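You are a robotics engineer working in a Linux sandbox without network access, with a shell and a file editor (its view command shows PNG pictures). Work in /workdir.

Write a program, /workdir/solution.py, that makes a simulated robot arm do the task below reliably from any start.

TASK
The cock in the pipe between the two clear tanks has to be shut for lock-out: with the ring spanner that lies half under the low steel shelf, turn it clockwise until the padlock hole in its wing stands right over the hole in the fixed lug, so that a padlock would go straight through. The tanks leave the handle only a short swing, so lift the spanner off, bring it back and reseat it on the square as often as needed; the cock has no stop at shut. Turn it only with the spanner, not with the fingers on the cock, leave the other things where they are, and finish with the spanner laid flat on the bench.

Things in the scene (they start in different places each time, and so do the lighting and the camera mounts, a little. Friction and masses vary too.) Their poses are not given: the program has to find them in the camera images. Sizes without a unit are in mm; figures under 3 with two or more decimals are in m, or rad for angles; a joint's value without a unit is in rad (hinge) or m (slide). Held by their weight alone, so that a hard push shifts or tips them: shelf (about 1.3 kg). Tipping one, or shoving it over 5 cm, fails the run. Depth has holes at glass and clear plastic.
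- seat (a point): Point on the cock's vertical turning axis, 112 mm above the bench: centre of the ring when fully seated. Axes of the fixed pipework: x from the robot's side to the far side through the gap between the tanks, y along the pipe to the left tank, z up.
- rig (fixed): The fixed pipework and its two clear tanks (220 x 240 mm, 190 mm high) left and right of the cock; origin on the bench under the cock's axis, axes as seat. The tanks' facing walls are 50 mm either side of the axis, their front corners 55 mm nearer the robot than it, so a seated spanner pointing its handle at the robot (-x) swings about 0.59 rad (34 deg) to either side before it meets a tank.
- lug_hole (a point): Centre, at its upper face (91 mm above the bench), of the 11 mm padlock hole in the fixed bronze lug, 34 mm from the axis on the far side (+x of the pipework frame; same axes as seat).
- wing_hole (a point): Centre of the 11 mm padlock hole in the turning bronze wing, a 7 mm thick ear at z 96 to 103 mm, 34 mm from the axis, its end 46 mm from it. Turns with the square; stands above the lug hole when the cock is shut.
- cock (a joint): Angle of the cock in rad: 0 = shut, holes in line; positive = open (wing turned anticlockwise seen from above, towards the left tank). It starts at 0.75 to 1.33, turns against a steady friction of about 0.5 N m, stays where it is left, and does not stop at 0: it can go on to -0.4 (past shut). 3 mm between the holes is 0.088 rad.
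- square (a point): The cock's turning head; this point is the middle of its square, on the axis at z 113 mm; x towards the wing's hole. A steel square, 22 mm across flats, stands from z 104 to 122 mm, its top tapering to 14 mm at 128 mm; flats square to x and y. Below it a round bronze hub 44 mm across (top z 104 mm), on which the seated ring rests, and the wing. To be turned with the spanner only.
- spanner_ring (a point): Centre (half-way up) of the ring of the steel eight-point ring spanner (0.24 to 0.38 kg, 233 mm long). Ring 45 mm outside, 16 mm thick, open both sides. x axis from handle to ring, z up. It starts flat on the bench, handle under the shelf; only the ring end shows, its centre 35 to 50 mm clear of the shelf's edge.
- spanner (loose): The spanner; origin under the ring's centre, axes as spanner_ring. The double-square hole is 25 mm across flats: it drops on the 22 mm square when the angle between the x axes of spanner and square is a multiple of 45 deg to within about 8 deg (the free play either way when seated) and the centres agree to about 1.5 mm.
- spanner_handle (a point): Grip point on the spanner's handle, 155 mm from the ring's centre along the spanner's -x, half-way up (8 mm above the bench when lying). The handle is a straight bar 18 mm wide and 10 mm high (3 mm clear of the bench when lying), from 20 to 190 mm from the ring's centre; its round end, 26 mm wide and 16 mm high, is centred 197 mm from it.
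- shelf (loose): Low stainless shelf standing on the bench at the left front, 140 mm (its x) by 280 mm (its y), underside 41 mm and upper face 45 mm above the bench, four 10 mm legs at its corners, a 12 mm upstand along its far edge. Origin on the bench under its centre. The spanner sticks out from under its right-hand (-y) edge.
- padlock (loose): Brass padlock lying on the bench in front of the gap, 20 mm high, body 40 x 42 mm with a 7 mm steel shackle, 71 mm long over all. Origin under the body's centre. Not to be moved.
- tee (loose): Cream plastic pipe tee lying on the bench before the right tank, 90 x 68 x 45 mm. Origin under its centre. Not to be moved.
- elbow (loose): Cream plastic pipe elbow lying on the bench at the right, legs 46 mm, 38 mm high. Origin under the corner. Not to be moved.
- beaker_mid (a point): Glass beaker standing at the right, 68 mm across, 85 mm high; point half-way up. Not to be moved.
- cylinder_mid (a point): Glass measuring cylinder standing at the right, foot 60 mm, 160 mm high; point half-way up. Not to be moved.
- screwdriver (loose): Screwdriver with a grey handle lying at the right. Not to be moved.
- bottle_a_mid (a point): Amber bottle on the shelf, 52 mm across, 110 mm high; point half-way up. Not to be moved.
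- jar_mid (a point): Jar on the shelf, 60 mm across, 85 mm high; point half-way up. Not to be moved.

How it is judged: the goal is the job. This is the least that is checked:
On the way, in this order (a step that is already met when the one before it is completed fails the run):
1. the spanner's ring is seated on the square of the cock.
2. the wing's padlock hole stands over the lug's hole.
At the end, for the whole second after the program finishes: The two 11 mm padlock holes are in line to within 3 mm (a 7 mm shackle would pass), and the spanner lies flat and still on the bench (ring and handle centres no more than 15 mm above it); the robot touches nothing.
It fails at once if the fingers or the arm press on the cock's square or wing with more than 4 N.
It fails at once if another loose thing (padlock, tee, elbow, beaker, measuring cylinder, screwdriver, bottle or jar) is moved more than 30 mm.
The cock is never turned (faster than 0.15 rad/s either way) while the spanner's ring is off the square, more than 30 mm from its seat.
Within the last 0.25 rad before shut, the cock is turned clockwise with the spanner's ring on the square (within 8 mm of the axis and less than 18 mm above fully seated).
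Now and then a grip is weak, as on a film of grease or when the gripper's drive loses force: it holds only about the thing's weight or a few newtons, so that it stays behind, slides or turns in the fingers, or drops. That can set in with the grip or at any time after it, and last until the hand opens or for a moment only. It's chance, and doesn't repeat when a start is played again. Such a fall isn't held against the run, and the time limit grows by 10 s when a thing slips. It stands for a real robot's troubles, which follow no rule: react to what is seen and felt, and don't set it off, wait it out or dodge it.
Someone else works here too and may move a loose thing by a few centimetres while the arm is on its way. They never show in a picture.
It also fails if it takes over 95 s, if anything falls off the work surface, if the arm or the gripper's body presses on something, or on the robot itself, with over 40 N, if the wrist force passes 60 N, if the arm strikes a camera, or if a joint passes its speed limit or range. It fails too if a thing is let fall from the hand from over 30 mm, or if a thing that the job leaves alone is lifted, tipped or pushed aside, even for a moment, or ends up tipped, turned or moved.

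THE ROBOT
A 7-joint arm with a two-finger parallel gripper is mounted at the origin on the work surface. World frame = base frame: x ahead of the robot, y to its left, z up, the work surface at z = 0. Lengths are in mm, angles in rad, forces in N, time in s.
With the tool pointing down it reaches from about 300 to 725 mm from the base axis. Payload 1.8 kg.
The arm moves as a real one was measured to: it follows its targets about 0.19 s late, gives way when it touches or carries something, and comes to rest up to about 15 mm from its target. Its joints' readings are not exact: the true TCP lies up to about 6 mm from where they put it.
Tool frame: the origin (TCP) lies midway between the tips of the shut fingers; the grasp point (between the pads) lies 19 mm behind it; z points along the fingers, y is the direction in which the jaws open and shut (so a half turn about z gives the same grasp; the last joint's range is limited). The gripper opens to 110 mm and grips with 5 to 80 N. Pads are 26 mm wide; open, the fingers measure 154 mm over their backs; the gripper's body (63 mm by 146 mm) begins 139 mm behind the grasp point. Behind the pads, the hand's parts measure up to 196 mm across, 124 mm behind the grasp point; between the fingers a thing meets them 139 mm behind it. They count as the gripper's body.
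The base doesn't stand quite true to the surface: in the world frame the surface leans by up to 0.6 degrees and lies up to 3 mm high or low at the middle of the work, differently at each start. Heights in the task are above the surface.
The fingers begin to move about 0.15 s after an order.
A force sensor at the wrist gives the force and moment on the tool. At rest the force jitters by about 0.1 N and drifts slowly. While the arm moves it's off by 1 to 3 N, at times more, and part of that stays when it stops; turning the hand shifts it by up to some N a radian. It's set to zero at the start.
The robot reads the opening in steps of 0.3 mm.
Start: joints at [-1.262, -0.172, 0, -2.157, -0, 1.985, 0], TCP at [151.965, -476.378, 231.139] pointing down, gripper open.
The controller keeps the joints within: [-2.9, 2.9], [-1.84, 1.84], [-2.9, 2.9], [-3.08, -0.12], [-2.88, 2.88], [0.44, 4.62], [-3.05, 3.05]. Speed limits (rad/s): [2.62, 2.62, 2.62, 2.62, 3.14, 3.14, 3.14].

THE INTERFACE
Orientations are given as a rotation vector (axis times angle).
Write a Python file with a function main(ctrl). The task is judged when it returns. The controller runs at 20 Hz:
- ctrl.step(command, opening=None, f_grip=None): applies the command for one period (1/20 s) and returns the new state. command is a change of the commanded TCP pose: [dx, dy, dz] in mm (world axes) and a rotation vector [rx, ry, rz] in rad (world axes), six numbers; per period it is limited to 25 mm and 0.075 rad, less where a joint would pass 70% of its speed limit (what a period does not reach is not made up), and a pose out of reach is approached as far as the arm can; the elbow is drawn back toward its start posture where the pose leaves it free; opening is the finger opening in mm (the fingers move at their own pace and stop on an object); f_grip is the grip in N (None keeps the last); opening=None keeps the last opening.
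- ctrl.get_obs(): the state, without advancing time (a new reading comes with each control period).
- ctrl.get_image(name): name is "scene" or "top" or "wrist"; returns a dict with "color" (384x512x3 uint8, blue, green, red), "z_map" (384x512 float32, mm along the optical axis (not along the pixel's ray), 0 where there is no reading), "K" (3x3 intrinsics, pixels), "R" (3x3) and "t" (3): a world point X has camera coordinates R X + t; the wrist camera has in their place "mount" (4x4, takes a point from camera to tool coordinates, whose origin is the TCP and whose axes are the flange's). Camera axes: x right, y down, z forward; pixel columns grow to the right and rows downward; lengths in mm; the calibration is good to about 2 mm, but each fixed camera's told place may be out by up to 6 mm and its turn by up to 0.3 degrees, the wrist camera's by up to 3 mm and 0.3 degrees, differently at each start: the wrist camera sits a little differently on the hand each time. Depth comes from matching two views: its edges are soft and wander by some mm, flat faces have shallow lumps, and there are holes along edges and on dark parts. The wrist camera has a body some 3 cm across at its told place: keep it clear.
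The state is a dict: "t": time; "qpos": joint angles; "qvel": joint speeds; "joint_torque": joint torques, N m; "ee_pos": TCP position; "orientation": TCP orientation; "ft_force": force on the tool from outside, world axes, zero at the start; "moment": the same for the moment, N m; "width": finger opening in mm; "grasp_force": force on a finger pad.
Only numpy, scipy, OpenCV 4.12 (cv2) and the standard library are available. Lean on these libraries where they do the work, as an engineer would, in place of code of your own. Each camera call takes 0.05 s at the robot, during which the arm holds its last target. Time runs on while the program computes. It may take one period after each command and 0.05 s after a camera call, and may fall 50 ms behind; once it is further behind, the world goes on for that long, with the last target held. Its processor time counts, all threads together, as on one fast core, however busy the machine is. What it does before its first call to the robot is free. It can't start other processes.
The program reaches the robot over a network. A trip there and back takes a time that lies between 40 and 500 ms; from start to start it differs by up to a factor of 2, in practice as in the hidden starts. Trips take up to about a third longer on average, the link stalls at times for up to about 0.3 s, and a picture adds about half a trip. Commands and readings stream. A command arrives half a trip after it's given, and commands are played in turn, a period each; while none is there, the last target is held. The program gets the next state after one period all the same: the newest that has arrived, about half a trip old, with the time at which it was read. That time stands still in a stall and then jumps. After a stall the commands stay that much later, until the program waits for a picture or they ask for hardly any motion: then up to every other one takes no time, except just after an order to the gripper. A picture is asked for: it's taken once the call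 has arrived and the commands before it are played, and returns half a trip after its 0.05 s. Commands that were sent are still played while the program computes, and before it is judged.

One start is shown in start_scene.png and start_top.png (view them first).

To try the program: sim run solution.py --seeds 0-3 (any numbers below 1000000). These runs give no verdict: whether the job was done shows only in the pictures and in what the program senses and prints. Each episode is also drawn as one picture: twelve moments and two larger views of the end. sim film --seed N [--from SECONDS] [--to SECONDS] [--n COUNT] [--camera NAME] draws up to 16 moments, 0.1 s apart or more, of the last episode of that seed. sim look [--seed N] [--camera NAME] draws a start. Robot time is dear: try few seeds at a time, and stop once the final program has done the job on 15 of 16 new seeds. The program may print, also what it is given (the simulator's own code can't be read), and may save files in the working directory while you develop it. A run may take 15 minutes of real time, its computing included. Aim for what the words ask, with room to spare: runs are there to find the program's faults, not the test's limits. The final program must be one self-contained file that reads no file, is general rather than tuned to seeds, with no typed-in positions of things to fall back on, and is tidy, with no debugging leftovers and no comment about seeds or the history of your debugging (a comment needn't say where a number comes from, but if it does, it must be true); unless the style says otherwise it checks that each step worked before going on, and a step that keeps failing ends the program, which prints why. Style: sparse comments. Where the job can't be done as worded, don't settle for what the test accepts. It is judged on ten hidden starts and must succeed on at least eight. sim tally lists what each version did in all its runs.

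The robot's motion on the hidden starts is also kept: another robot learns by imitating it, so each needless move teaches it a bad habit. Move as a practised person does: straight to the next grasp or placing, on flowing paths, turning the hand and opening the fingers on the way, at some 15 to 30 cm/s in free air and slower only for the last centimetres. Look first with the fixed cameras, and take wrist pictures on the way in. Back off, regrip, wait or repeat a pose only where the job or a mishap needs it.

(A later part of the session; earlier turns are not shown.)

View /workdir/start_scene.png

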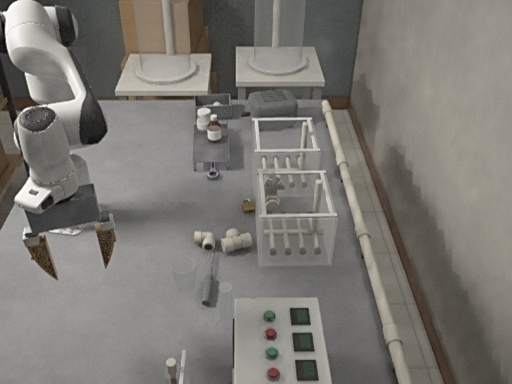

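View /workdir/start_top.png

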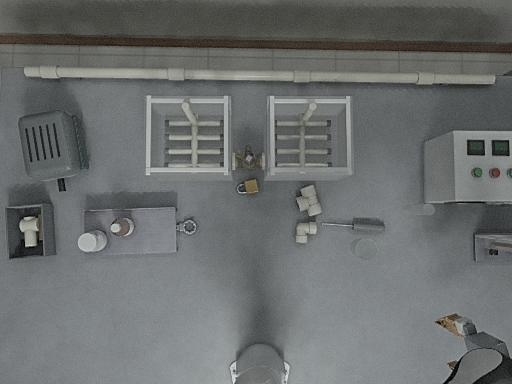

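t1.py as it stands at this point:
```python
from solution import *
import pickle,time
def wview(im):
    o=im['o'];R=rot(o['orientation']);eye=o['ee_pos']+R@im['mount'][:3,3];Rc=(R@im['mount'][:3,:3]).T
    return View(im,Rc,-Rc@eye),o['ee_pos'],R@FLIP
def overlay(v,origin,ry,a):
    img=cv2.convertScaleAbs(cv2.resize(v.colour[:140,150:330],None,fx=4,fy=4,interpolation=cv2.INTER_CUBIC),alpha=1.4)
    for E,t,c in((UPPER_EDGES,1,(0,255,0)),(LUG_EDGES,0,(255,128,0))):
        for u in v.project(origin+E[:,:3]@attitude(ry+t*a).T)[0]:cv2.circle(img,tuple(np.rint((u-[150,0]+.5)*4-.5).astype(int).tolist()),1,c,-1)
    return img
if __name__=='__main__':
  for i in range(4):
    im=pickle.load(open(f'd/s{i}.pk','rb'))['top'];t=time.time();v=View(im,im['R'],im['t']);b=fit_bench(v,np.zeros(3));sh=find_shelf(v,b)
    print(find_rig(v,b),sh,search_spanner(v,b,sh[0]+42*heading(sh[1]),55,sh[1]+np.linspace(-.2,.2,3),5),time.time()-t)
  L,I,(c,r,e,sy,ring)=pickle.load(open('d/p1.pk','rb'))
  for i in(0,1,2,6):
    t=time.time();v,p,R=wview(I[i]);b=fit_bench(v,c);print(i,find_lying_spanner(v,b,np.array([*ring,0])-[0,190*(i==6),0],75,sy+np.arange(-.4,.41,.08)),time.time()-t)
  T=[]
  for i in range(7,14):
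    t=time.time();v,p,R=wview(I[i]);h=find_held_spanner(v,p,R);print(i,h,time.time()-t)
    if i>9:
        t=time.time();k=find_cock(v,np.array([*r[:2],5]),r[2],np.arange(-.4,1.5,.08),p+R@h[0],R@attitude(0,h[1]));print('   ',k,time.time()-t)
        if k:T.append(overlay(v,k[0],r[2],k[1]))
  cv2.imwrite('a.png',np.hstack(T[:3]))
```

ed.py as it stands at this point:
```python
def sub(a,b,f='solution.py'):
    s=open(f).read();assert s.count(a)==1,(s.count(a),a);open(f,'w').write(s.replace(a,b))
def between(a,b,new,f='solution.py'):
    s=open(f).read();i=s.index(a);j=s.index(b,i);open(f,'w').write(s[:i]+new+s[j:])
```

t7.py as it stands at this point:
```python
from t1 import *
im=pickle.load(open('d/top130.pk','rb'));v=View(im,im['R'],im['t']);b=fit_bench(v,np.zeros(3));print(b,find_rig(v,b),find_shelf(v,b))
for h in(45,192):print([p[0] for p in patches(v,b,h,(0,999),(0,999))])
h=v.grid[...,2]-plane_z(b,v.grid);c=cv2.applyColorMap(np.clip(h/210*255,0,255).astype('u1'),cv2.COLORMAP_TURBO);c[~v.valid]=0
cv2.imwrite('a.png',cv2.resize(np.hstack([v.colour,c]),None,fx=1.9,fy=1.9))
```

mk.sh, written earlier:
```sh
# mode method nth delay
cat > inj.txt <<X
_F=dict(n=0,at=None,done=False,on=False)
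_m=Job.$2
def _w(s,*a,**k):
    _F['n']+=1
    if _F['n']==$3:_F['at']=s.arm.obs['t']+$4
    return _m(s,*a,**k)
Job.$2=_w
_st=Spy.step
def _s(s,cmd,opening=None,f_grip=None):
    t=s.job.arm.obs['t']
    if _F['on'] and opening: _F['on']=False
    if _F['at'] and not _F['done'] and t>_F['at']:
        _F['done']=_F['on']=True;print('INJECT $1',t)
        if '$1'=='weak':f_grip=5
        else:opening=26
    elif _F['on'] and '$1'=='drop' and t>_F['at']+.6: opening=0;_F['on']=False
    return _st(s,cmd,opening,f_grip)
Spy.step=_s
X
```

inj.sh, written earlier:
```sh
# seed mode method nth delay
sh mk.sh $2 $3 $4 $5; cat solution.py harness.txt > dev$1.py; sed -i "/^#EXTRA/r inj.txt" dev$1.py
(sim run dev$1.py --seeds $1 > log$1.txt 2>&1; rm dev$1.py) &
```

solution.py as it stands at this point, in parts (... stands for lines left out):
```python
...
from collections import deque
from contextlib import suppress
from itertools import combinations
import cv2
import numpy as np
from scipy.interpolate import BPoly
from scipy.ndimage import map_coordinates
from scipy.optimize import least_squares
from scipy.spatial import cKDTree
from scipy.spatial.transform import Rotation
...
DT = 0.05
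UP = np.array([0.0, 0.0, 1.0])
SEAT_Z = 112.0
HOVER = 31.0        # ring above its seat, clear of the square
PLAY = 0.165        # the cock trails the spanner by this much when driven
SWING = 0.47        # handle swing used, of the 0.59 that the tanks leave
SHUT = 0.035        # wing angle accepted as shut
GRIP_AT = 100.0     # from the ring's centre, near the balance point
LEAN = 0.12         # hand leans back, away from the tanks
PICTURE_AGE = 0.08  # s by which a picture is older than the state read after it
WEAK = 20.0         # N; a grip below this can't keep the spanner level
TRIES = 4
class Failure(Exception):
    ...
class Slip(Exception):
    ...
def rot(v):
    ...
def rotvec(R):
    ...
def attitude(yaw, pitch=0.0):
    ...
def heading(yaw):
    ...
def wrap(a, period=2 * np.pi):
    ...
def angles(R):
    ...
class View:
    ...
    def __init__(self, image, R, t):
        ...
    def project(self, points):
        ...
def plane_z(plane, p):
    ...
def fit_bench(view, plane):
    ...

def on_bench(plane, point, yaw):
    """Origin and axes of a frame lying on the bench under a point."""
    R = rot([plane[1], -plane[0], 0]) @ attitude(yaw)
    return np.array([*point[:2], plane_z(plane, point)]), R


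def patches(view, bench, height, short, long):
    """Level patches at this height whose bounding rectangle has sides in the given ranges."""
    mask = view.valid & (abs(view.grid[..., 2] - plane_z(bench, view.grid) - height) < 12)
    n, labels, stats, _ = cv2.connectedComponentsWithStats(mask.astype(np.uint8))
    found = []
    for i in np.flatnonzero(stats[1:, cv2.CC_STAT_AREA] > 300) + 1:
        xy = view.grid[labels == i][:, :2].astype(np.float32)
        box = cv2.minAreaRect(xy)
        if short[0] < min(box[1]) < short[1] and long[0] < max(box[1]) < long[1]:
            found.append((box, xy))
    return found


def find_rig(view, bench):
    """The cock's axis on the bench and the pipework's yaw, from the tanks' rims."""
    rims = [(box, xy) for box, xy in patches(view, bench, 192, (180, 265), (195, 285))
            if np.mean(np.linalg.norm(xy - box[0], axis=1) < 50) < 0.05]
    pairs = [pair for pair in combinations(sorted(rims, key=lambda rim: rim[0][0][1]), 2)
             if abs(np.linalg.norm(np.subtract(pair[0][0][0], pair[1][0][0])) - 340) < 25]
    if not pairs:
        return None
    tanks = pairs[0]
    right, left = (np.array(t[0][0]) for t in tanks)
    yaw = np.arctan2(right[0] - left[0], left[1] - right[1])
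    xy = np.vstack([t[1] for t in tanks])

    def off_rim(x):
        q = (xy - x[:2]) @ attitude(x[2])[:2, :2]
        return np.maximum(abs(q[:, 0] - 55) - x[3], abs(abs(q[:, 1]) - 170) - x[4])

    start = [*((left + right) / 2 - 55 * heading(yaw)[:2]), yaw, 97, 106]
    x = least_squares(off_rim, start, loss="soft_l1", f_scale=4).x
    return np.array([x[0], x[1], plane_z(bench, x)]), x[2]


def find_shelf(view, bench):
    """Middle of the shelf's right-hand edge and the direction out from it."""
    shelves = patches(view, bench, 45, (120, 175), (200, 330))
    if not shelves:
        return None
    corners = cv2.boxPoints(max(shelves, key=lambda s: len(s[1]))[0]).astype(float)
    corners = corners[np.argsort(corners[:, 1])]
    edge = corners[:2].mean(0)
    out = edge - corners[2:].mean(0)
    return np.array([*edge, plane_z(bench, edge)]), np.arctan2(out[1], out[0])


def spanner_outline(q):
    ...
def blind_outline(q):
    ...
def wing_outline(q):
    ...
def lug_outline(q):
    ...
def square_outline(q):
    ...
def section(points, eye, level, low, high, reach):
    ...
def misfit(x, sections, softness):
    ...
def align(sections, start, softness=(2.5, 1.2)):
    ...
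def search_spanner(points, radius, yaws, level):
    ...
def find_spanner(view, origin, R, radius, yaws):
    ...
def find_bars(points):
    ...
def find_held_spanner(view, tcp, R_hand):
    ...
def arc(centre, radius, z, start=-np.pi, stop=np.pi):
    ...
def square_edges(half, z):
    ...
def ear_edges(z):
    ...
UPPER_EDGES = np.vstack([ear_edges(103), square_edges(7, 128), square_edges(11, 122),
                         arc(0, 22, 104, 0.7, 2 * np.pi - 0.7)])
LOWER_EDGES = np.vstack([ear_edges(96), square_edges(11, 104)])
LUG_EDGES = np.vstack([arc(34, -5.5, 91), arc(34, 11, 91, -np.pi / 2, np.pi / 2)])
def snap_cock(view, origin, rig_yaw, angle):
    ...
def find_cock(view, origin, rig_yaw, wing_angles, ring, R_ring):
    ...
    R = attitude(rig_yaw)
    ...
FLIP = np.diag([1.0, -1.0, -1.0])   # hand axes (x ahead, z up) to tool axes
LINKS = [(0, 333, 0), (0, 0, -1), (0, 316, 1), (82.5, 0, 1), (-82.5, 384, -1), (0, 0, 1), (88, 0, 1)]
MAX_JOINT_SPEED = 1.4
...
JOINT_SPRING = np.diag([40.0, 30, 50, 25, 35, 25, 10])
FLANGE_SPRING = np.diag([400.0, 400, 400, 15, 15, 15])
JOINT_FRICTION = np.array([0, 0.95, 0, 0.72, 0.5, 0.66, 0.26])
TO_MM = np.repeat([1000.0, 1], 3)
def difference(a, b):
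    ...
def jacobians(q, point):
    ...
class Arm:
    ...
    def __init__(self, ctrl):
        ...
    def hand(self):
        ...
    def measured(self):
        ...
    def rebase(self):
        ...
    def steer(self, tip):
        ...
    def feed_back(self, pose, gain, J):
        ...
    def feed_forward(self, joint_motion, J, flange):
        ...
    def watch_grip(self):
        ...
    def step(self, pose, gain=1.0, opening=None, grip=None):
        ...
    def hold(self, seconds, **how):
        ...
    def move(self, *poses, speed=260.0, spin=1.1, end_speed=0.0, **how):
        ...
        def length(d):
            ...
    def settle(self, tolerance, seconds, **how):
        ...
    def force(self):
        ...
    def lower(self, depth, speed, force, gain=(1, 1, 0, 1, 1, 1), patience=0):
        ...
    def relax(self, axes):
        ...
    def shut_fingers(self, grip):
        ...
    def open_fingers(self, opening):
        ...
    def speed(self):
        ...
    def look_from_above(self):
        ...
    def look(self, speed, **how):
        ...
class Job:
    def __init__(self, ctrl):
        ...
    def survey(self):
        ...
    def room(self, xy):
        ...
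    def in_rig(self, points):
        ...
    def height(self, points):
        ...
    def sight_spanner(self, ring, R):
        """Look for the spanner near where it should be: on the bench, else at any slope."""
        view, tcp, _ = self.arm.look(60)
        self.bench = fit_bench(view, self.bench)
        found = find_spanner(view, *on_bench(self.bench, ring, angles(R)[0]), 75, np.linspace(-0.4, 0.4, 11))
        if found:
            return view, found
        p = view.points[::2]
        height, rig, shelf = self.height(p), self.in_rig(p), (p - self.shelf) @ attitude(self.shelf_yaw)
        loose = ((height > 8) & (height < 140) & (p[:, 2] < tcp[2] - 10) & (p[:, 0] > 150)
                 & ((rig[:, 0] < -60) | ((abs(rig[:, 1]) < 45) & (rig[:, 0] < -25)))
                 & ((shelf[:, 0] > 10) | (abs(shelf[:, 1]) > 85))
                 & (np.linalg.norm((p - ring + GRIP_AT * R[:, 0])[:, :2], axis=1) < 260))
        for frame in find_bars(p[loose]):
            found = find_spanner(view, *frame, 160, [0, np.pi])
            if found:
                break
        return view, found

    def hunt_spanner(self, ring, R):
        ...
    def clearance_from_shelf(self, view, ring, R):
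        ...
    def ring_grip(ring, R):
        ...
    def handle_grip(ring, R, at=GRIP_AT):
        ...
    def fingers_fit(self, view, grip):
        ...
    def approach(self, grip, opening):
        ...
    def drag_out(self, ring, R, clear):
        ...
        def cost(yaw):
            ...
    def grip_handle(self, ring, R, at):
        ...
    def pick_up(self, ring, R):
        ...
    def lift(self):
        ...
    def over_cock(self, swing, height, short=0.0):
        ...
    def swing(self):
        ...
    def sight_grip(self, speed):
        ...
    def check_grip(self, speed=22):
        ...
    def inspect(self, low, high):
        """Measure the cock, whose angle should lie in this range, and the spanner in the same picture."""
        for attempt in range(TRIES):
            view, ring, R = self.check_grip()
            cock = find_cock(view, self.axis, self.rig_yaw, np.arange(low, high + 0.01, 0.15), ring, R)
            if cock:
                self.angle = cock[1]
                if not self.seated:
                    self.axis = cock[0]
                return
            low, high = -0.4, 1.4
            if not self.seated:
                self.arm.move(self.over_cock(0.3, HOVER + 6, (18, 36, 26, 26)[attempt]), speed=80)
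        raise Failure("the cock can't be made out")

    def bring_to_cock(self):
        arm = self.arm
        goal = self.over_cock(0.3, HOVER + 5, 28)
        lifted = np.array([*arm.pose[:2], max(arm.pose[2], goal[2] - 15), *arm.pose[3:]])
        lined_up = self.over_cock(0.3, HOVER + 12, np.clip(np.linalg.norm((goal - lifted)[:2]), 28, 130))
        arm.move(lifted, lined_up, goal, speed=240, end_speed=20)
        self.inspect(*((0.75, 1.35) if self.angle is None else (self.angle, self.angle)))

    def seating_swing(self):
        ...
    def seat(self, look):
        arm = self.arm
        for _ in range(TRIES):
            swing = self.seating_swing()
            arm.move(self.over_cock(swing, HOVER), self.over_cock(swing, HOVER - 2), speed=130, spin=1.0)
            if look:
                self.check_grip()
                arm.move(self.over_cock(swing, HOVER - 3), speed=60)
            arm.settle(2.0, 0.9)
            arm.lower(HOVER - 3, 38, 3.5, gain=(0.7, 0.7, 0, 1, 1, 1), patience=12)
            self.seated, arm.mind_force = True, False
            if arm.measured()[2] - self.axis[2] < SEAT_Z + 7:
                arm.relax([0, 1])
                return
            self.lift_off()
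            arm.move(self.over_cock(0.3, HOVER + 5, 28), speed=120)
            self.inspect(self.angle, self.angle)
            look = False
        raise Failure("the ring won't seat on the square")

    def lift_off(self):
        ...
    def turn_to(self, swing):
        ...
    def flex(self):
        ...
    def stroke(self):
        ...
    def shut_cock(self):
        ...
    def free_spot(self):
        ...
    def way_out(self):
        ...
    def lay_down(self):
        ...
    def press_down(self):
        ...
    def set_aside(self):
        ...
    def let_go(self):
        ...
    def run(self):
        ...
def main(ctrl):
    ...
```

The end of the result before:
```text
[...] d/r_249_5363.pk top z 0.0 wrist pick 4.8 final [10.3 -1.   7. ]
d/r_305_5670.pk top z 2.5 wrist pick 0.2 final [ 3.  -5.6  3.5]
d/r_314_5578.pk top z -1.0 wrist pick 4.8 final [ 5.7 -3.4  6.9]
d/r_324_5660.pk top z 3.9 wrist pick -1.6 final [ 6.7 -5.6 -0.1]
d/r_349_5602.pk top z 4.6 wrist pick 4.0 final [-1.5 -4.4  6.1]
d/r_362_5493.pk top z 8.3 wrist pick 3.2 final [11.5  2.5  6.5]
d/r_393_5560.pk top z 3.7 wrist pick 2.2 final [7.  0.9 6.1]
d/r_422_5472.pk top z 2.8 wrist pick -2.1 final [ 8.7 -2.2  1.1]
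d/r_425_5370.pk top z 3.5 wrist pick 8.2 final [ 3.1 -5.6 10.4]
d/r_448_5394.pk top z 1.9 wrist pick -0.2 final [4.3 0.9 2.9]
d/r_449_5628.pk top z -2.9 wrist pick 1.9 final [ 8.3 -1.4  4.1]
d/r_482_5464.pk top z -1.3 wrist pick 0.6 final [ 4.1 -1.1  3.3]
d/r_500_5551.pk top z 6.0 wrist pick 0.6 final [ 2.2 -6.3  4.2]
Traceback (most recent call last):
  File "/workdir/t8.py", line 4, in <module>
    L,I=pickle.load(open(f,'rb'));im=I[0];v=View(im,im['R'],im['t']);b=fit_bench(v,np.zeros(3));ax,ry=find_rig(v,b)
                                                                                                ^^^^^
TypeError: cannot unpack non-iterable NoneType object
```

```bash
cd /workdir; cat > t9.py <<'E'
from t1 import *
import glob
for f in sorted(glob.glob('d/r_*')):
    L,I=pickle.load(open(f,'rb'));im=I[0];v=View(im,im['R'],im['t']);b=fit_bench(v,np.zeros(3))
    P=patches(v,b,192,(100,400),(100,400));print(f,find_rig(v,b) is not None,[(np.round(x[0]).tolist(),np.round(x[1]).tolist(),round(float(np.mean(np.linalg.norm(xy-x[0],axis=1)<50)),2)) for x,xy in P])
E
python3 t9.py
```

```text
d/r_142_5344.pk True [([756.0, 102.0], [224.0, 220.0], 0.0), ([727.0, -236.0], [226.0, 214.0], 0.0), ([617.0, -609.0], [170.0, 196.0], 0.26)]
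d/r_223_5344.pk True [([746.0, -196.0], [217.0, 231.0], 0.0), ([721.0, 146.0], [221.0, 227.0], 0.0), ([618.0, -602.0], [193.0, 162.0], 0.28)]
d/r_224_5630.pk True [([721.0, 120.0], [228.0, 216.0], 0.0), ([695.0, -224.0], [231.0, 221.0], 0.0), ([628.0, -616.0], [176.0, 199.0], 0.25)]
d/r_239_5694.pk True [([714.0, -191.0], [219.0, 229.0], 0.0), ([704.0, 152.0], [221.0, 227.0], 0.0), ([623.0, -614.0], [172.0, 196.0], 0.26)]
d/r_241_5793.pk True [([728.0, 211.0], [228.0, 217.0], 0.0), ([712.0, -132.0], [227.0, 219.0], 0.0), ([624.0, -613.0], [196.0, 165.0], 0.28)]
d/r_249_5363.pk True [([697.0, 162.0], [222.0, 228.0], 0.0), ([701.0, -181.0], [218.0, 229.0], 0.0), ([618.0, -611.0], [172.0, 201.0], 0.25)]
d/r_305_5670.pk True [([728.0, 237.0], [227.0, 218.0], 0.0), ([697.0, -103.0], [226.0, 214.0], 0.0), ([624.0, -603.0], [170.0, 193.0], 0.26)]
d/r_314_5578.pk True [([713.0, 242.0], [229.0, 222.0], 0.0), ([686.0, -100.0], [227.0, 215.0], 0.0), ([617.0, -606.0], [168.0, 197.0], 0.27)]
d/r_324_5660.pk True [([739.0, 171.0], [216.0, 225.0], 0.0), ([745.0, -170.0], [216.0, 226.0], 0.0), ([619.0, -604.0], [168.0, 191.0], 0.28)]
d/r_349_5602.pk True [([745.0, 114.0], [227.0, 218.0], 0.0), ([710.0, -227.0], [230.0, 218.0], 0.0), ([622.0, -603.0], [198.0, 156.0], 0.29)]
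d/r_362_5493.pk True [([726.0, 183.0], [226.0, 214.0], 0.0), ([706.0, -157.0], [227.0, 215.0], 0.0), ([612.0, -620.0], [182.0, 191.0], 0.25)]
d/r_393_5560.pk True [([728.0, 227.0], [228.0, 218.0], 0.0), ([711.0, -115.0], [226.0, 221.0], 0.0), ([619.0, -587.0], [125.0, 203.0], 0.35)]
d/r_422_5472.pk True [([739.0, 212.0], [226.0, 215.0], 0.0), ([725.0, -129.0], [225.0, 220.0], 0.0), ([614.0, -607.0], [165.0, 196.0], 0.27)]
d/r_425_5370.pk True [([721.0, 197.0], [226.0, 214.0], 0.0), ([694.0, -143.0], [227.0, 218.0], 0.0), ([621.0, -590.0], [198.0, 136.0], 0.33)]
d/r_448_5394.pk True [([693.0, -231.0], [216.0, 229.0], 0.0), ([685.0, 111.0], [216.0, 225.0], 0.0), ([619.0, -593.0], [130.0, 200.0], 0.34)]
d/r_449_5628.pk True [([753.0, 158.0], [227.0, 214.0], 0.0), ([727.0, -183.0], [228.0, 222.0], 0.0), ([615.0, -601.0], [194.0, 152.0], 0.31)]
d/r_482_5464.pk True [([743.0, 215.0], [229.0, 221.0], 0.0), ([710.0, -127.0], [227.0, 216.0], 0.0), ([618.0, -594.0], [141.0, 201.0], 0.31)]
d/r_500_5551.pk True [([750.0, 224.0], [225.0, 217.0], 0.0), ([732.0, -117.0], [227.0, 217.0], 0.0), ([624.0, -599.0], [158.0, 199.0], 0.28)]
d/r_519_5426.pk False [([734.0, 102.0], [225.0, 220.0], 0.0), ([725.0, -182.0], [115.0, 218.0], 0.03), ([724.0, -287.0], [142.0, 213.0], 0.01), ([612.0, -584.0], [130.0, 199.0], 0.34)]
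d/r_534_5657.pk True [([753.0, -213.0], [216.0, 231.0], 0.0), ([736.0, 128.0], [216.0, 226.0], 0.0), ([625.0, -606.0], [169.0, 197.0], 0.26)]
d/r_551_5564.pk True [([744.0, 156.0], [202.0, 218.0], 0.0), ([735.0, 81.0], [112.0, 218.0], 0.05), ([725.0, -206.0], [236.0, 218.0], 0.0), ([623.0, -598.0], [150.0, 203.0], 0.3)]
d/r_568_5545.pk True [([732.0, 129.0], [225.0, 219.0], 0.0), ([708.0, -212.0], [228.0, 216.0], 0.0), ([615.0, -596.0], [150.0, 203.0], 0.3)]
d/r_568_5556.pk True [([728.0, -85.0], [219.0, 227.0], 0.0), ([697.0, 256.0], [218.0, 228.0], 0.0), ([616.0, -601.0], [172.0, 196.0], 0.27)]
d/r_617_5658.pk False [([720.0, 144.0], [225.0, 215.0], 0.0), ([708.0, -134.0], [110.0, 215.0], 0.15), ([711.0, -253.0], [128.0, 213.0], 0.07), ([614.0, -595.0], [139.0, 195.0], 0.33)]
d/r_623_5671.pk True [([745.0, 142.0], [228.0, 223.0], 0.0), ([735.0, -203.0], [230.0, 222.0], 0.0), ([620.0, -603.0], [151.0, 201.0], 0.29)]
d/r_645_5473.pk True [([749.0, 112.0], [226.0, 216.0], 0.0), ([728.0, -231.0], [232.0, 216.0], 0.0), ([620.0, -598.0], [192.0, 150.0], 0.31)]
d/r_94_5559.pk True [([716.0, -93.0], [212.0, 232.0], 0.0), ([696.0, 249.0], [215.0, 227.0], 0.0), ([620.0, -614.0], [194.0, 176.0], 0.26)]
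```

```bash
cd /workdir; cat > e12.py <<'E'
from ed import *
between('    n, labels, stats, _ =','        box = cv2.minAreaRect','''    _, labels = cv2.connectedComponents(cv2.dilate(mask.astype(np.uint8), np.ones((bridge, bridge))))
    labels *= mask
    found = []
    for i in np.flatnonzero(np.bincount(labels.ravel())[1:] > 300) + 1:
        xy = view.grid[labels == i][:, :2].astype(np.float32)
''')
sub("def patches(view, bench, height, short, long):","def patches(view, bench, height, short, long, bridge):")
sub("patches(view, bench, 192, (180, 265), (195, 285))","patches(view, bench, 192, (180, 265), (195, 285), 11)")
sub("patches(view, bench, 45, (120, 175), (200, 330))","patches(view, bench, 45, (120, 175), (200, 330), 1)")
sub('''        self.bench = fit_bench(view, self.bench)
''','''        self.bench = fit_bench(view, self.bench)
        if self.angle is None:
            self.axis[2] = plane_z(self.bench, self.axis) + 2
''')
E
python3 e12.py; sed -i 's/(100,400),(100,400))/(100,400),(100,400),11)/' t9.py; python3 t9.py | grep -c True; python3 t9.py | grep False; python3 t8.py | tail -14; python3 t7.py 2>&1| head -1
```

```text
27
d/r_500_5551.pk top z 6.0 wrist pick 0.6 final [ 2.4 -6.3  4.2]
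d/r_519_5426.pk top z -0.7 wrist pick 6.4 final [11.9 -8.5  7. ]
d/r_534_5657.pk top z -0.6 wrist pick 1.1 final [-2.3 -7.3  2.7]
d/r_551_5564.pk top z -3.8 wrist pick 2.9 final [  5.2 -11.    3.9]
d/r_568_5545.pk top z -2.1 wrist pick -3.5 final [ 8.6 -5.5  0.7]
d/r_568_5556.pk top z -4.6 wrist pick 1.3 final [ 5.8 -8.7  3.4]
d/r_617_5658.pk top z 8.2 wrist pick 5.8 final [6.9 0.3 7.7]
d/r_623_5671.pk top z -15.5 wrist pick -1.0 final []
    1.5294010147779735 (array([685.10911619, -30.96120621,   1.75829205]), np.float64(1.3019759122846688))
    0.4113099139009089 (array([687.47845294, -30.46357481,   0.95884358]), np.float64(1.2904604884608941))
    0.8141986797316623 (array([685.51028601, -30.05901757,   1.66272918]), np.float64(1.2452947205741838))
    0.5490825163940674 (array([685.93342184, -30.81899422,   0.82802022]), np.float64(1.2773468151607024))
d/r_645_5473.pk top z -1.3 wrist pick 2.5 final [ 6.  -4.4  4.7]
d/r_94_5559.pk top z 1.4 wrist pick 1.0 final [2.8 0.3 4.6]
[-9.45068818e-04  7.98295624e-03 -2.77806196e+00] (array([658.35717684, -82.51940273,  -4.05900358]), np.float64(-0.01809062314517917)) (array([443.89736938, 267.43121338,  -1.06268385]), np.float64(-1.520228319836781))
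```

```bash
cd /workdir; sed -i 's/abs(h) < 14/abs(h) < 28/g; s/HOVER + 5, 28)/HOVER + 5, 24)/g; s/, 28, 130))/, 24, 130))/; s/(18, 36, 26, 26)\[attempt\]/(14, 34, 8, 24)[attempt]/' solution.py
. ./inj.sh 206 drop drag_out 1 2.0;  . ./inj.sh 130 weak bring_to_cock 1 1.9; wait
for s in 206 130; do awk '/INJECT/{p=1} NR<3||p' log$s.txt | grep -vE 'clearance|settle err| seat err|lay_down err|check_grip err|turn_to'; done
```

```text
seed 206: ran (35.03 s, 0.89 s of it while the program computed)
  peaks (forces smoothed over 0.04 s; joint_speed as a share of its limit): {'wrist_N': 9.4, 'joint_speed': 0.55}
    INJECT drop 6.4417
      8.7 drag_out err [  2.9 -21.    4.3] [ 0.007 -0.042] Fz -0.3 w 49.9 
      9.1 sight_spanner err [-2.   4.1  1.1] [ 0.003 -0.007] Fz 0.4 w 49.9 (array([466.9,  71.7,   6.2]), array([-1.44 ,  0.003]))
     10.8 lower err [0.1 0.2 8.4] [0. 0.] Fz 5.4 w 40.0 None z-bench 0.6 gf 3
     11.3 shut_fingers err [2.3 0.8 0.4] [0.    0.002] Fz 2.7 w 14.6 14.6 z-bench 1.1 gf 81
     11.3 grip_handle err [0.  0.  0.6] [0.    0.002] Fz 2.7 w 14.6 
     11.8 lift err [  0.5  -2.  -46.1] [-0.002  0.011] Fz -3.9 w 14.6 
     15.2 inspect err [ 0.5 -1.1 -2.6] [ 0.003 -0.011] Fz -2.7 w 14.6 axis [685.8 -31.8   0.9] ang 1.297 sw 0.303 slack 0.209
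     17.3 lower err [-0.8  0.7  3.5] [ 0.001 -0.002] Fz -2.4 w 14.6 None z-bench 109.6 gf 80
     19.9 inspect err [ 0.6 -0.5 -0. ] [ 0.007 -0.004] Fz -2.2 w 14.6 axis [685.8 -31.8   0.9] ang 0.479 sw -0.501 slack 0.195
     20.9 lift_off err [  1.9  -0.5 -13. ] [-0.037 -0.003] Fz -3.4 w 14.6 
     23.8 lower err [-0.5  0.8  3.1] [ 0.    -0.002] Fz -2.7 w 14.6 None z-bench 108.1 gf 80
     26.0 inspect err [ 0.4 -1.3  1.3] [0.007 0.004] Fz -4.2 w 14.6 axis [685.8 -31.8   0.9] ang 0.015 sw -0.182 slack 0.197
     27.0 lift_off err [ -0.5  -0.9 -14.4] [-0.04   0.001] Fz -2.1 w 14.6 
     29.6 lower err [ 3.4  0.1 12.2] [-0.002  0.003] Fz 1.5 w 14.6 None z-bench 1.6 gf 81
     30.6 let_go err [ -1.5  -2.8 -24.5] [-0.001 -0.009] Fz -0.9 w 38.0 
     31.1 sight_spanner err [ 0.5 -1.6  2.8] [-0.     0.008] Fz 0.8 w 38.0 (array([557.6,  31.4,   6.5]), array([-0.035,  0.012]))
    shut: the holes are 0.5 mm apart and the spanner lies on the bench
    END 31.0583
    saved 623_5671
seed 206 drawn, picture: /workdir/pics/film_81_206.png
1 run
seed 130: ran (41.99 s, 0.9 s of it while the program computed)
  peaks (forces smoothed over 0.04 s; joint_speed as a share of its limit): {'wrist_N': 10.62, 'joint_speed': 0.51}
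    INJECT weak 13.1917
    the grip has gone weak: taking a new grip
     17.4 press_down err [0. 0. 0.] [0.001 0.001] Fz -1.0 w 17.2 
     17.4 set_aside err [0. 0. 0.] [0.001 0.001] Fz -1.0 w 17.2 
     18.4 let_go err [ -0.3   4.  -15. ] [ 0.    -0.008] Fz 0.9 w 38.0 
     18.8 sight_spanner err [2.7 2.7 5.2] [-0.001  0.006] Fz 1.0 w 38.0 (array([527.6,  -3.1,  10.2]), array([0.19 , 0.007]))
     20.3 lower err [-2.2 -0.4  6. ] [ 0.    -0.004] Fz 4.4 w 40.0 None z-bench 2.1 gf 4
     20.7 shut_fingers err [ 0.3 -0.9  1. ] [-0.001  0.002] Fz 2.6 w 14.6 14.6 z-bench 3.0 gf 80
     20.7 grip_handle err [ 0.  -0.1  1.2] [-0.001  0.002] Fz 2.6 w 14.6 
     21.3 lift err [  1.    0.3 -44.2] [-0.    -0.009] Fz -3.8 w 14.6 
     23.0 inspect err [ 2.  -2.7 -4.8] [ 0.001 -0.006] Fz -2.8 w 14.6 axis [660.1 -92.    3.9] ang 1.216 sw 0.301 slack 0.129
     25.1 lower err [-1.   0.7  3.6] [ 0.001 -0.002] Fz -2.2 w 14.6 None z-bench 110.9 gf 80
     27.6 inspect err [-1.2  1.3 -0.9] [ 0.009 -0.006] Fz -2.3 w 14.6 axis [660.1 -92.    3.9] ang 0.497 sw -0.499 slack 0.211
     28.6 lift_off err [  0.4   0.9 -15.2] [-0.042 -0.005] Fz -2.8 w 14.6 
     31.3 lower err [-0.7  0.9  3.5] [-0.    -0.002] Fz -2.7 w 14.6 None z-bench 109.4 gf 80
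     33.4 inspect err [-0.6 -0.4 -0.3] [ 0.009 -0.002] Fz -2.3 w 14.6 axis [660.1 -92.    3.9] ang 0.019 sw -0.196 slack 0.214
     34.4 lift_off err [ -0.7  -0.8 -15.6] [-0.045 -0.001] Fz -2.8 w 14.6 
     36.9 lower err [ 3.7  0.5 11.9] [-0.004  0.005] Fz 0.6 w 14.6 None z-bench 3.4 gf 81
     37.9 let_go err [ -0.5  -1.2 -18. ] [-0.003 -0.01 ] Fz 0.1 w 38.0 
     38.2 sight_spanner err [ 1.8 -1.   3.2] [-0.002  0.007] Fz 0.8 w 38.0 (array([532.9,  -0.5,  10.6]), array([-0.011,  0.007]))
    shut: the holes are 0.6 mm apart and the spanner lies on the bench
    END 38.1833
    saved 236_5700
seed 130 drawn, picture: /workdir/pics/film_82_130.png
1 run
```

```bash
cd /workdir; sed -i 's/opening=34/opening=58/; s/+\.6:/+.15:/' mk.sh; . ./inj.sh 20 drop drag_out 1 1.9; wait; awk '/INJECT/{p=1} NR<3||p' log20.txt | grep -vE 'settle err| seat err|lay_down err|check_grip err|turn_to|lift|lower' | cut -c1-190; sed -n '1,/^# -* motion/p' solution.py
```

```text
seed 20: ran (37.4 s, 0.85 s of it while the program computed)
  peaks (forces smoothed over 0.04 s; joint_speed as a share of its limit): {'wrist_N': 9.24, 'joint_speed': 0.5}
    INJECT drop 6.0583
    the ring slipped out of the fingers
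      7.8 drag_out err [  4.1 -17.7   3.4] [0.006 0.003] Fz 1.4 w 72.1 
      8.1 sight_spanner err [-0.4  3.3  1.3] [0.005 0.001] Fz 0.4 w 72.1 (array([439.4, 184.6,  10.5]), array([-1.555,  0.005]))
      8.1 clearance_from_shelf err [-0.4  3.3  1.3] [0.005 0.001] Fz 0.4 w 72.1 80.6060891374067 z-bench 62.9 gf 0
      9.7 shut_fingers err [-1.2  1.6 -2.9] [-0.002 -0.003] Fz 2.8 w 42.0 42.048 z-bench 3.2 gf 40
     12.3 drag_out err [  0.  -16.3   4.3] [ 0.006 -0.039] Fz 0.3 w 49.9 
     12.7 sight_spanner err [-1.9  4.7  0.7] [ 0.002 -0.008] Fz -1.0 w 49.9 (array([443.2,  33.6,  11.3]), array([-1.558,  0.004]))
     12.7 clearance_from_shelf err [-1.9  4.7  0.7] [ 0.002 -0.008] Fz -1.0 w 49.9 inf z-bench 56.5 gf 0
     14.8 shut_fingers err [2.5 0.6 0.4] [-0.001 -0.   ] Fz 2.1 w 14.6 14.6 z-bench -1.4 gf 81
     14.8 grip_handle err [-0.  -0.   0.4] [-0.001 -0.   ] Fz 2.1 w 14.6 
     18.4 inspect err [ 1.2  2.6 -2. ] [ 0.004 -0.006] Fz -2.9 w 14.6 axis [649.2 -19.4   6.5] ang 1.005 sw 0.304 slack -0.084
     22.8 inspect err [-0.1  1.7 -1.1] [ 0.008 -0.005] Fz -2.6 w 14.6 axis [649.2 -19.4   6.5] ang 0.487 sw -0.500 slack 0.202
     28.8 inspect err [ 0.3 -0.2  0.6] [0.008 0.003] Fz -4.6 w 14.6 axis [649.2 -19.4   6.5] ang 0.007 sw -0.187 slack 0.194
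     33.2 let_go err [ -1.9  -4.1 -20.8] [-0.001 -0.011] Fz 0.2 w 38.0 
     33.6 sight_spanner err [ 0.8 -2.4  2.1] [0.    0.008] Fz 0.3 w 38.0 (array([519.4,  56.2,  11.3]), array([-0.002,  0.009]))
    shut: the holes are 0.2 mm apart and the spanner lies on the bench
    END 33.5667
    saved 190_5432
seed 20 drawn, picture: /workdir/pics/film_83_20.png
1 run
"""Shut the cock for lock-out with the ring spanner.  Lengths in mm, angles in rad."""
from collections import deque
from contextlib import suppress
from itertools import combinations

import cv2
import numpy as np
from scipy.interpolate import BPoly
from scipy.ndimage import map_coordinates
from scipy.optimize import least_squares
from scipy.spatial import cKDTree
from scipy.spatial.transform import Rotation

cv2.setNumThreads(1)

DT = 0.05
UP = np.array([0.0, 0.0, 1.0])
SEAT_Z = 112.0
HOVER = 31.0        # ring above its seat, clear of the square
PLAY = 0.165        # the cock trails the spanner by this much when driven
SWING = 0.47        # handle swing used, of the 0.59 that the tanks leave
SHUT = 0.035        # wing angle accepted as shut
GRIP_AT = 100.0     # from the ring's centre, near the balance point
LEAN = 0.12         # hand leans back, away from the tanks
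PICTURE_AGE = 0.08  # s by which a picture is older than the state read after it
WEAK = 20.0         # N; a grip below this can't keep the spanner level
TRIES = 4


class Failure(Exception):
    """A step keeps failing."""


class Slip(Exception):
    """The spanner is no longer held as it was gripped."""


def rot(v):
    return Rotation.from_rotvec(v).as_matrix()


def rotvec(R):
    return Rotation.from_matrix(R).as_rotvec()


def attitude(yaw, pitch=0.0):
    return rot([0, 0, yaw]) @ rot([0, -pitch, 0])


def heading(yaw):
    return np.array([np.cos(yaw), np.sin(yaw), 0.0])


def wrap(a, period=2 * np.pi):
    return (a + period / 2) % period - period / 2


def angles(R):
    return np.arctan2(R[1, 0], R[0, 0]), np.arcsin(R[2, 0])


# ---------------------------------------------------------------- vision

class View:
    """A picture with a world point for each pixel."""

    def __init__(self, image, R, t):
        self.colour, self.depth, self.K = image["color"], image["z_map"], image["K"]
        self.R, self.t, self.eye = R, t, -R.T @ t
        v, u = np.indices(self.depth.shape, np.float32)
        rays = np.dstack([(u - self.K[0, 2]) / self.K[0, 0],
                          (v - self.K[1, 2]) / self.K[1, 1], np.ones_like(u)])
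        self.rays = rays @ R
        self.grid = self.eye + self.rays * self.depth[..., None]
        self.valid = self.depth > 0
        self.points = self.grid[self.valid]

    def project(self, points):
        c = (points @ self.R.T + self.t) @ self.K.T
        return c[..., :2] / c[..., 2:], c[..., 2]


def plane_z(plane, p):
    return p[..., 0] * plane[0] + p[..., 1] * plane[1] + plane[2]


def fit_bench(view, plane):
    p = view.points[::11]
    p = p[(p[:, 0] > 150) & (p[:, 0] < 800) & (abs(p[:, 1]) < 650)]
    h = p[:, 2] - plane_z(plane, p)
    if np.sum(abs(h) < 28) < 200:
        return plane
    plane = plane + [0, 0, np.median(h[abs(h) < 28])]
    for band in (8, 5, 3):
        q = p[abs(p[:, 2] - plane_z(plane, p)) < band]
        plane = np.linalg.lstsq(np.c_[q[:, :2], np.ones(len(q))], q[:, 2], rcond=None)[0]
    return plane


def on_bench(plane, point, yaw):
    """Origin and axes of a frame lying on the bench under a point."""
    R = rot([plane[1], -plane[0], 0]) @ attitude(yaw)
    return np.array([*point[:2], plane_z(plane, point)]), R


def patches(view, bench, height, short, long, bridge):
    """Level patches at this height whose bounding rectangle has sides in the given ranges."""
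    mask = view.valid & (abs(view.grid[..., 2] - plane_z(bench, view.grid) - height) < 12)
    _, labels = cv2.connectedComponents(cv2.dilate(mask.astype(np.uint8), np.ones((bridge, bridge))))
    labels *= mask
    found = []
    for i in np.flatnonzero(np.bincount(labels.ravel())[1:] > 300) + 1:
        xy = view.grid[labels == i][:, :2].astype(np.float32)
        box = cv2.minAreaRect(xy)
        if short[0] < min(box[1]) < short[1] and long[0] < max(box[1]) < long[1]:
            found.append((box, xy))
    return found


def find_rig(view, bench):
    """The cock's axis on the bench and the pipework's yaw, from the tanks' rims."""
    rims = [(box, xy) for box, xy in patches(view, bench, 192, (180, 265), (195, 285), 11)
            if np.mean(np.linalg.norm(xy - box[0], axis=1) < 50) < 0.05]
    pairs = [pair for pair in combinations(sorted(rims, key=lambda rim: rim[0][0][1]), 2)
             if abs(np.linalg.norm(np.subtract(pair[0][0][0], pair[1][0][0])) - 340) < 25]
    if not pairs:
        return None
    tanks = pairs[0]
    right, left = (np.array(t[0][0]) for t in tanks)
    yaw = np.arctan2(right[0] - left[0], left[1] - right[1])
    xy = np.vstack([t[1] for t in tanks])

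    def off_rim(x):
        q = (xy - x[:2]) @ attitude(x[2])[:2, :2]
        return np.maximum(abs(q[:, 0] - 55) - x[3], abs(abs(q[:, 1]) - 170) - x[4])

    start = [*((left + right) / 2 - 55 * heading(yaw)[:2]), yaw, 97, 106]
    x = least_squares(off_rim, start, loss="soft_l1", f_scale=4).x
    return np.array([x[0], x[1], plane_z(bench, x)]), x[2]


def find_shelf(view, bench):
    """Middle of the shelf's right-hand edge and the direction out from it."""
    shelves = patches(view, bench, 45, (120, 175), (200, 330), 1)
    if not shelves:
        return None
    corners = cv2.boxPoints(max(shelves, key=lambda s: len(s[1]))[0]).astype(float)
    corners = corners[np.argsort(corners[:, 1])]
    edge = corners[:2].mean(0)
    out = edge - corners[2:].mean(0)
    return np.array([*edge, plane_z(bench, edge)]), np.arctan2(out[1], out[0])


def spanner_outline(q):
    """Signed distance to the spanner seen from above, in its own axes."""
    x, y = q[..., 0], q[..., 1]
    r = np.hypot(x, y)
    handle = np.maximum(abs(y) - 9, abs(x + 105) - 85)
    neck = np.maximum(abs(y) - 12, abs(x + 27) - 7)
    return np.minimum.reduce([abs(r - 18.3) - 4.2, handle, neck, np.hypot(x + 197, y) - 13])


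def blind_outline(q):
    """The same, but undecided in the ring's hole, which the square may fill."""
    return np.where(np.hypot(*q.T) < 14.1, 0, spanner_outline(q))


def wing_outline(q):
    x, y = q[..., 0], q[..., 1]
    ear = np.hypot(x - np.clip(x, 0, 34), y) - 12
    return np.maximum(np.minimum(ear, np.hypot(x, y) - 22), 5.5 - np.hypot(x - 34, y))


def lug_outline(q):
    r = np.hypot(q[..., 0] - 34, q[..., 1])
    return np.maximum(np.hypot(np.maximum(q[..., 0] - 34, 0), q[..., 1]) - 11, 5.5 - r)


def square_outline(q):
    return np.maximum(abs(q[..., 0]), abs(q[..., 1])) - 11


def section(points, eye, level, low, high, reach):
    """Where the rays cross a level, and whether they end there (+1) or pass through (-1)."""
    p = points[points[:, 2] < high]
    q = eye[:2] + (p[:, :2] - eye[:2]) * ((level - eye[2]) / (p[:, 2:] - eye[2]))
    keep = reach(q)
    return q[keep], np.clip((p[keep, 2] - low) / 2, -1, 1)


def misfit(x, sections, softness):
    parts = []
    for outline, q, solid in sections:
        yaw = 0 if outline is lug_outline else x[2]
        turn = np.array([[np.cos(yaw), -np.sin(yaw)], [np.sin(yaw), np.cos(yaw)]])
        parts.append(np.tanh(-outline((q - x[:2]) @ turn) / softness) - solid)
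    return np.concatenate(parts)


def align(sections, start, softness=(2.5, 1.2)):
    """Planar pose of the outlines that best explains the sections."""
    x = np.array(start, float)
    for s in softness:
        x = least_squares(misfit, x, args=(sections, s), x_scale=[1, 1, 0.02],
                          ftol=1e-3, max_nfev=12).x
    return x


def search_spanner(points, radius, yaws, level):
    """Template search for the pose (x, y, yaw) of a spanner lying on the plane z = 0."""
    cell, half = 3.0, 74
    n = int(radius / cell) + half
    ij = np.rint(points[:, :2] / cell).astype(int) + n
    keep = (points[:, 2] < 24) & (ij >= 0).all(1) & (ij <= 2 * n).all(1)
    flat = ij[keep] @ [2 * n + 1, 1]
    total = np.bincount(flat, np.clip(points[keep, 2] / level - 1, -1, 1), (2 * n + 1) ** 2)
    count = np.bincount(flat, minlength=(2 * n + 1) ** 2)
    solid = (total / np.maximum(count, 1)).reshape(2 * n + 1, -1).astype(np.float32)
    q = (np.moveaxis(np.indices((2 * half + 1,) * 2), 0, -1) - half) * cell
    d = spanner_outline(q)
    weight = np.where(np.linalg.norm(q, axis=-1) < 36, 2, 1)
    template = (weight * np.where(d < 0, 1, np.where((d > 3) & (d < 12), -0.6, 0))).astype(np.float32)
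    found = []
    for yaw in yaws:
        turn = cv2.getRotationMatrix2D((half, half), np.degrees(yaw), 1)
        score = cv2.matchTemplate(solid, cv2.warpAffine(template, turn, template.shape), cv2.TM_CCORR)
        _, top, _, (j, i) = cv2.minMaxLoc(score)
        found.append((top, (i + half - n) * cell, (j + half - n) * cell, yaw))
    return np.array(max(found)[1:])


def find_spanner(view, origin, R, radius, yaws):
    """Ring centre and axes of a spanner resting on a frame's xy plane, or None."""
    points, eye = (view.points - origin) @ R, (view.eye - origin) @ R
    x = search_spanner(points, radius, yaws, 7)
    shift, turn = np.array([x[0], x[1], 0]), attitude(x[2])
    q, solid = section((points - shift) @ turn, (eye - shift) @ turn, 14, 8, 21,
                       lambda q: spanner_outline(q) < 10)
    if len(q) < 200:
        return None
    x = align([(blind_outline, q, solid)], [0, 0, 0])
    q = (q - x[:2]) @ attitude(x[2])[:2, :2]
    d, near = spanner_outline(q), np.hypot(*q.T)
    rim, bar = solid[(d < -1.5) & (near < 22)], solid[(d < -3) & (near > 22)]
    around = solid[(d > 4) & (near > 22) & (near < 35)]
    if min(len(rim), len(bar), len(around)) < 20 or min(rim.mean(), bar.mean(), -around.mean()) < 0.45:
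        return None
    if np.mean(solid[(d > 3.5) & (near > 22)] > 0) > 0.06 or np.mean(rim < 0) > 0.15:
        return None
    ring = shift + turn @ [x[0], x[1], 8]
    top = points[(abs(np.hypot(*(points - ring)[:, :2].T) - 19) < 2.5) & (abs(points[:, 2] - 25) < 17), 2]
    if len(top) < 20 or np.median(top) > 20:
        return None
    return origin + R @ ring, R @ turn @ attitude(x[2])


def find_bars(points):
    """Frames under the likeliest straight bars of the handle's width, at any slope."""
    points = points[np.unique(np.rint(points / 3.5).astype(int) @ [10 ** 6, 10 ** 3, 1], return_index=True)[1]]
    rng = np.random.default_rng(0)
    for _ in range(3):
        if len(points) < 80:
            return
        a, b = points[rng.integers(len(points), size=(2, 4000))]
        span = np.linalg.norm(b - a, axis=1)
        pairs = np.flatnonzero((span > 50) & (span < 170) & (abs(b - a)[:, 2] < 0.75 * span))[:700]
        best, inliers = 0, None
        for i in pairs:
            x = (b[i] - a[i]) / span[i]
            y = np.array([-x[1], x[0], 0]) / np.hypot(x[0], x[1])
            along, side, up = abs((points - (a[i] + b[i]) / 2) @ np.array([x, y, np.cross(x, y)]).T).T
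            level = (up < 3) & (along < 140)
            score = np.sum(level & (side < 9)) - np.sum(level & (side > 13) & (side < 24))
            if score > best:
                best, inliers = score, level & (side < 9)
        if best < 40:
            return
        line = cv2.fitLine(points[inliers].astype(np.float32), cv2.DIST_HUBER, 0, 0.01, 0.001).ravel()
        R = attitude(np.arctan2(line[1], line[0]), np.arcsin(line[2]))
        yield line[3:] - 13 * R[:, 2], R
        points = points[~inliers]


def find_held_spanner(view, tcp, R_hand):
    """Ring centre and pitch of the spanner in the hand's axes (x ahead, z up), or None."""
    points, eye = (view.points - tcp) @ R_hand, (view.eye - tcp) @ R_hand
    points = points[(abs(points[:, 1]) < 45) & (points[:, 0] > 15)]
    strip = points[(abs(points[:, 1]) < 4) & (points[:, 0] > 20) & (points[:, 0] < 50)]
    strip = strip[abs(strip[:, 2] - 10 + LEAN * strip[:, 0]) < 28]
    if len(strip) < 150:
        return None
    line = cv2.fitLine(strip[:, [0, 2]].astype(np.float32), cv2.DIST_HUBER, 0.5, 0.01, 0.001).ravel()
    pitch = np.arctan(line[1] / line[0])
    bar = np.array([line[2], 0, line[3] - 5])
    ring = bar + attitude(0, pitch) @ [GRIP_AT - bar[0], 0, 0]
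    for reach in (32, 4):
        R = attitude(0, pitch)
        local = (points - ring) @ R
        q, solid = section(local, (eye - ring) @ R, 8, 1, 13, lambda q: (abs(q) < [32 + reach, 36]).all(1))
        if len(q) < 500:
            return None
        starts = [(s, t, 0) for s in np.arange(-reach, reach + 1, 4.0) for t in (-5, 0, 5)]
        start = min(starts, key=lambda x: np.sum(misfit(x, [(blind_outline, q[::7], solid[::7])], 2) ** 2))
        x = align([(blind_outline, q[::2], solid[::2])], start, [1.5])
        rim = (abs(np.linalg.norm(local[:, :2] - x[:2], axis=1) - 19) < 2) & (abs(local[:, 2] - 8) < 10)
        if rim.sum() < 100:
            return None
        ring = ring + R @ [x[0], x[1], np.median(local[rim, 2]) - 8]
        pitch = np.arctan2(ring[2] - bar[2], ring[0] - bar[0])
    error = misfit(x, [(blind_outline, q, solid)], 1.5)[np.linalg.norm(q - x[:2], axis=1) > 16]
    return (ring, pitch) if np.mean(error ** 2) < 0.5 else None


def arc(centre, radius, z, start=-np.pi, stop=np.pi):
    a = np.arange(start, stop, 1.2 / abs(radius))
    normal = np.c_[np.cos(a), np.sin(a), 0 * a]
    return np.hstack([[centre, 0, z] + abs(radius) * normal, np.sign(radius) * normal])


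def square_edges(half, z):
    side = np.array([[half, s, z, 1, 0, 0] for s in np.arange(1 - half, half - 0.9, 1.2)])
    return np.vstack([(side.reshape(-1, 3) @ attitude(k * np.pi / 2).T).reshape(-1, 6) for k in range(4)])


def ear_edges(z):
    flanks = [[x, 12 * s, z, 0, s, 0] for x in np.arange(22, 34, 1.2) for s in (-1, 1)]
    return np.vstack([arc(34, -5.5, z), arc(34, 12, z, -np.pi / 2, np.pi / 2), flanks])


# Rows of point and outward normal; lower edges show only where their wall faces the camera.
UPPER_EDGES = np.vstack([ear_edges(103), square_edges(7, 128), square_edges(11, 122),
                         arc(0, 22, 104, 0.7, 2 * np.pi - 0.7)])
LOWER_EDGES = np.vstack([ear_edges(96), square_edges(11, 104)])
LUG_EDGES = np.vstack([arc(34, -5.5, 91), arc(34, 11, 91, -np.pi / 2, np.pi / 2)])


def snap_cock(view, origin, rig_yaw, angle):
    """Refine axis and wing angle on the colour picture's edges."""
    colour = cv2.GaussianBlur(view.colour.astype(np.float32), (0, 0), 0.6) + 12
    channels = [np.log(colour.sum(2)), 2.5 * np.log(colour[..., 2] / colour[..., 0])]
    nearest = cv2.erode(np.where(view.valid, view.depth, 1e4).astype(np.float32), np.ones((3, 3)))
    offsets = np.arange(-8, 8.01, 0.125)
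    for span, turn in ((3.0, 0.12), (0.8, 0.03)):
        parts = []
        for edges, turns, lower in ((UPPER_EDGES, 1, False), (LOWER_EDGES, 1, True), (LUG_EDGES, 0, False)):
            R = attitude(rig_yaw + turns * angle)
            arm, n = edges[:, :3] @ R.T, edges[:, 3:] @ R.T
            uv, z = view.project(origin + arm)
            seen = ((uv > 3) & (uv < np.array(view.depth.shape[::-1]) - 4)).all(1)
            seen &= map_coordinates(nearest, uv.T[::-1], order=0) > z - (20 if lower else 9)
            if lower:
                seen &= np.sum(n * (view.eye - origin - arm), 1) > 25
            parts.append(np.c_[origin + arm, n, turns * np.cross(arm, n)[:, 2]][seen])
        e = np.vstack(parts)
        if len(e) < 40:
            return None
        uv = view.project(e[:, None, :3] + offsets[:, None] * e[:, None, 3:6])[0].astype(np.float32)
        profiles = [cv2.remap(c, uv, None, cv2.INTER_CUBIC, borderMode=cv2.BORDER_REPLICATE) for c in channels]
        contrast = np.sqrt(sum((np.roll(p, -4, 1) - np.roll(p, 4, 1)) ** 2 for p in profiles))
        strength = contrast / (contrast + 0.2)
        s = np.linspace(-1, 1, 17)
        moves = np.stack(np.meshgrid(s * span, s * span, s * turn), -1).reshape(-1, 3)
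        index = np.clip(np.rint((moves @ e[:, [3, 4, 6]].T + 8) * 8).astype(int), 4, len(offsets) - 5)
        move = moves[np.argmax(strength[np.arange(len(e)), index].sum(1))]
        origin, angle = origin + [move[0], move[1], 0], angle + move[2]
    return origin, angle


def find_cock(view, origin, rig_yaw, wing_angles, ring, R_ring):
    """The cock's axis (at bench level) and its wing angle from a wrist picture, or None."""
    local = (view.grid - ring) @ R_ring
    window = view.valid & (abs(local[..., 2] - 4) < 12) & (np.linalg.norm(local[..., :2], axis=-1) < 70)
    spanner = np.zeros(window.shape, np.uint8)
    spanner[window] = (spanner_outline(local[window]) < 2) & (local[window, 2] > -2)
    R = attitude(rig_yaw)
    points = (view.grid[view.valid & (cv2.dilate(spanner, np.ones((7, 7))) == 0)] - origin) @ R
    eye = (view.eye - origin) @ R
    level = points[(np.linalg.norm(points[:, :2], axis=1) < 42) & (abs(points[:, 2] - 103) < 9), 2]
    if len(level) < 100:
        return None
    counts, bins = np.histogram(level, np.arange(94, 112.1, 0.5))
    peak = bins[np.argmax(np.convolve(counts, np.ones(5), "same"))]
    lift = np.median(level[abs(level - peak) < 2.5]) - 103
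    points, eye = points - lift * UP, eye - lift * UP
    sections = [(wing_outline, *section(points[::2], eye, 103, 97, 109, lambda q: np.hypot(*q.T) < 56)),
                (square_outline, *section(points, eye, 122, 118, 133, lambda q: np.hypot(*q.T) < 28)),
                (lug_outline, *section(points[::2], eye, 91, 82, 95, lambda q: (q[:, 0] > 28) & (abs(q[:, 1]) < 26)))]
    sparse = [(outline, q[::8], solid[::8]) for outline, q, solid in sections]
    starts = [(x, y, a) for x in (-6, 0, 6) for y in (-6, 0, 6) for a in wing_angles]
    x = align(sections, min(starts, key=lambda x: np.sum(misfit(x, sparse, 3) ** 2)))
    _, q, solid = sections[0]
    q = (q - x[:2]) @ attitude(x[2])[:2, :2]
    ear = solid[(q[:, 0] > 25) & (wing_outline(q) < -1.5)]
    if len(ear) < 25 or ear.mean() < 0.4 or np.mean(misfit(x, sections, 1.2) ** 2) > 0.5:
        return None
    return snap_cock(view, origin + R @ [x[0], x[1], lift], rig_yaw, x[2])


# ---------------------------------------------------------------- motion
```

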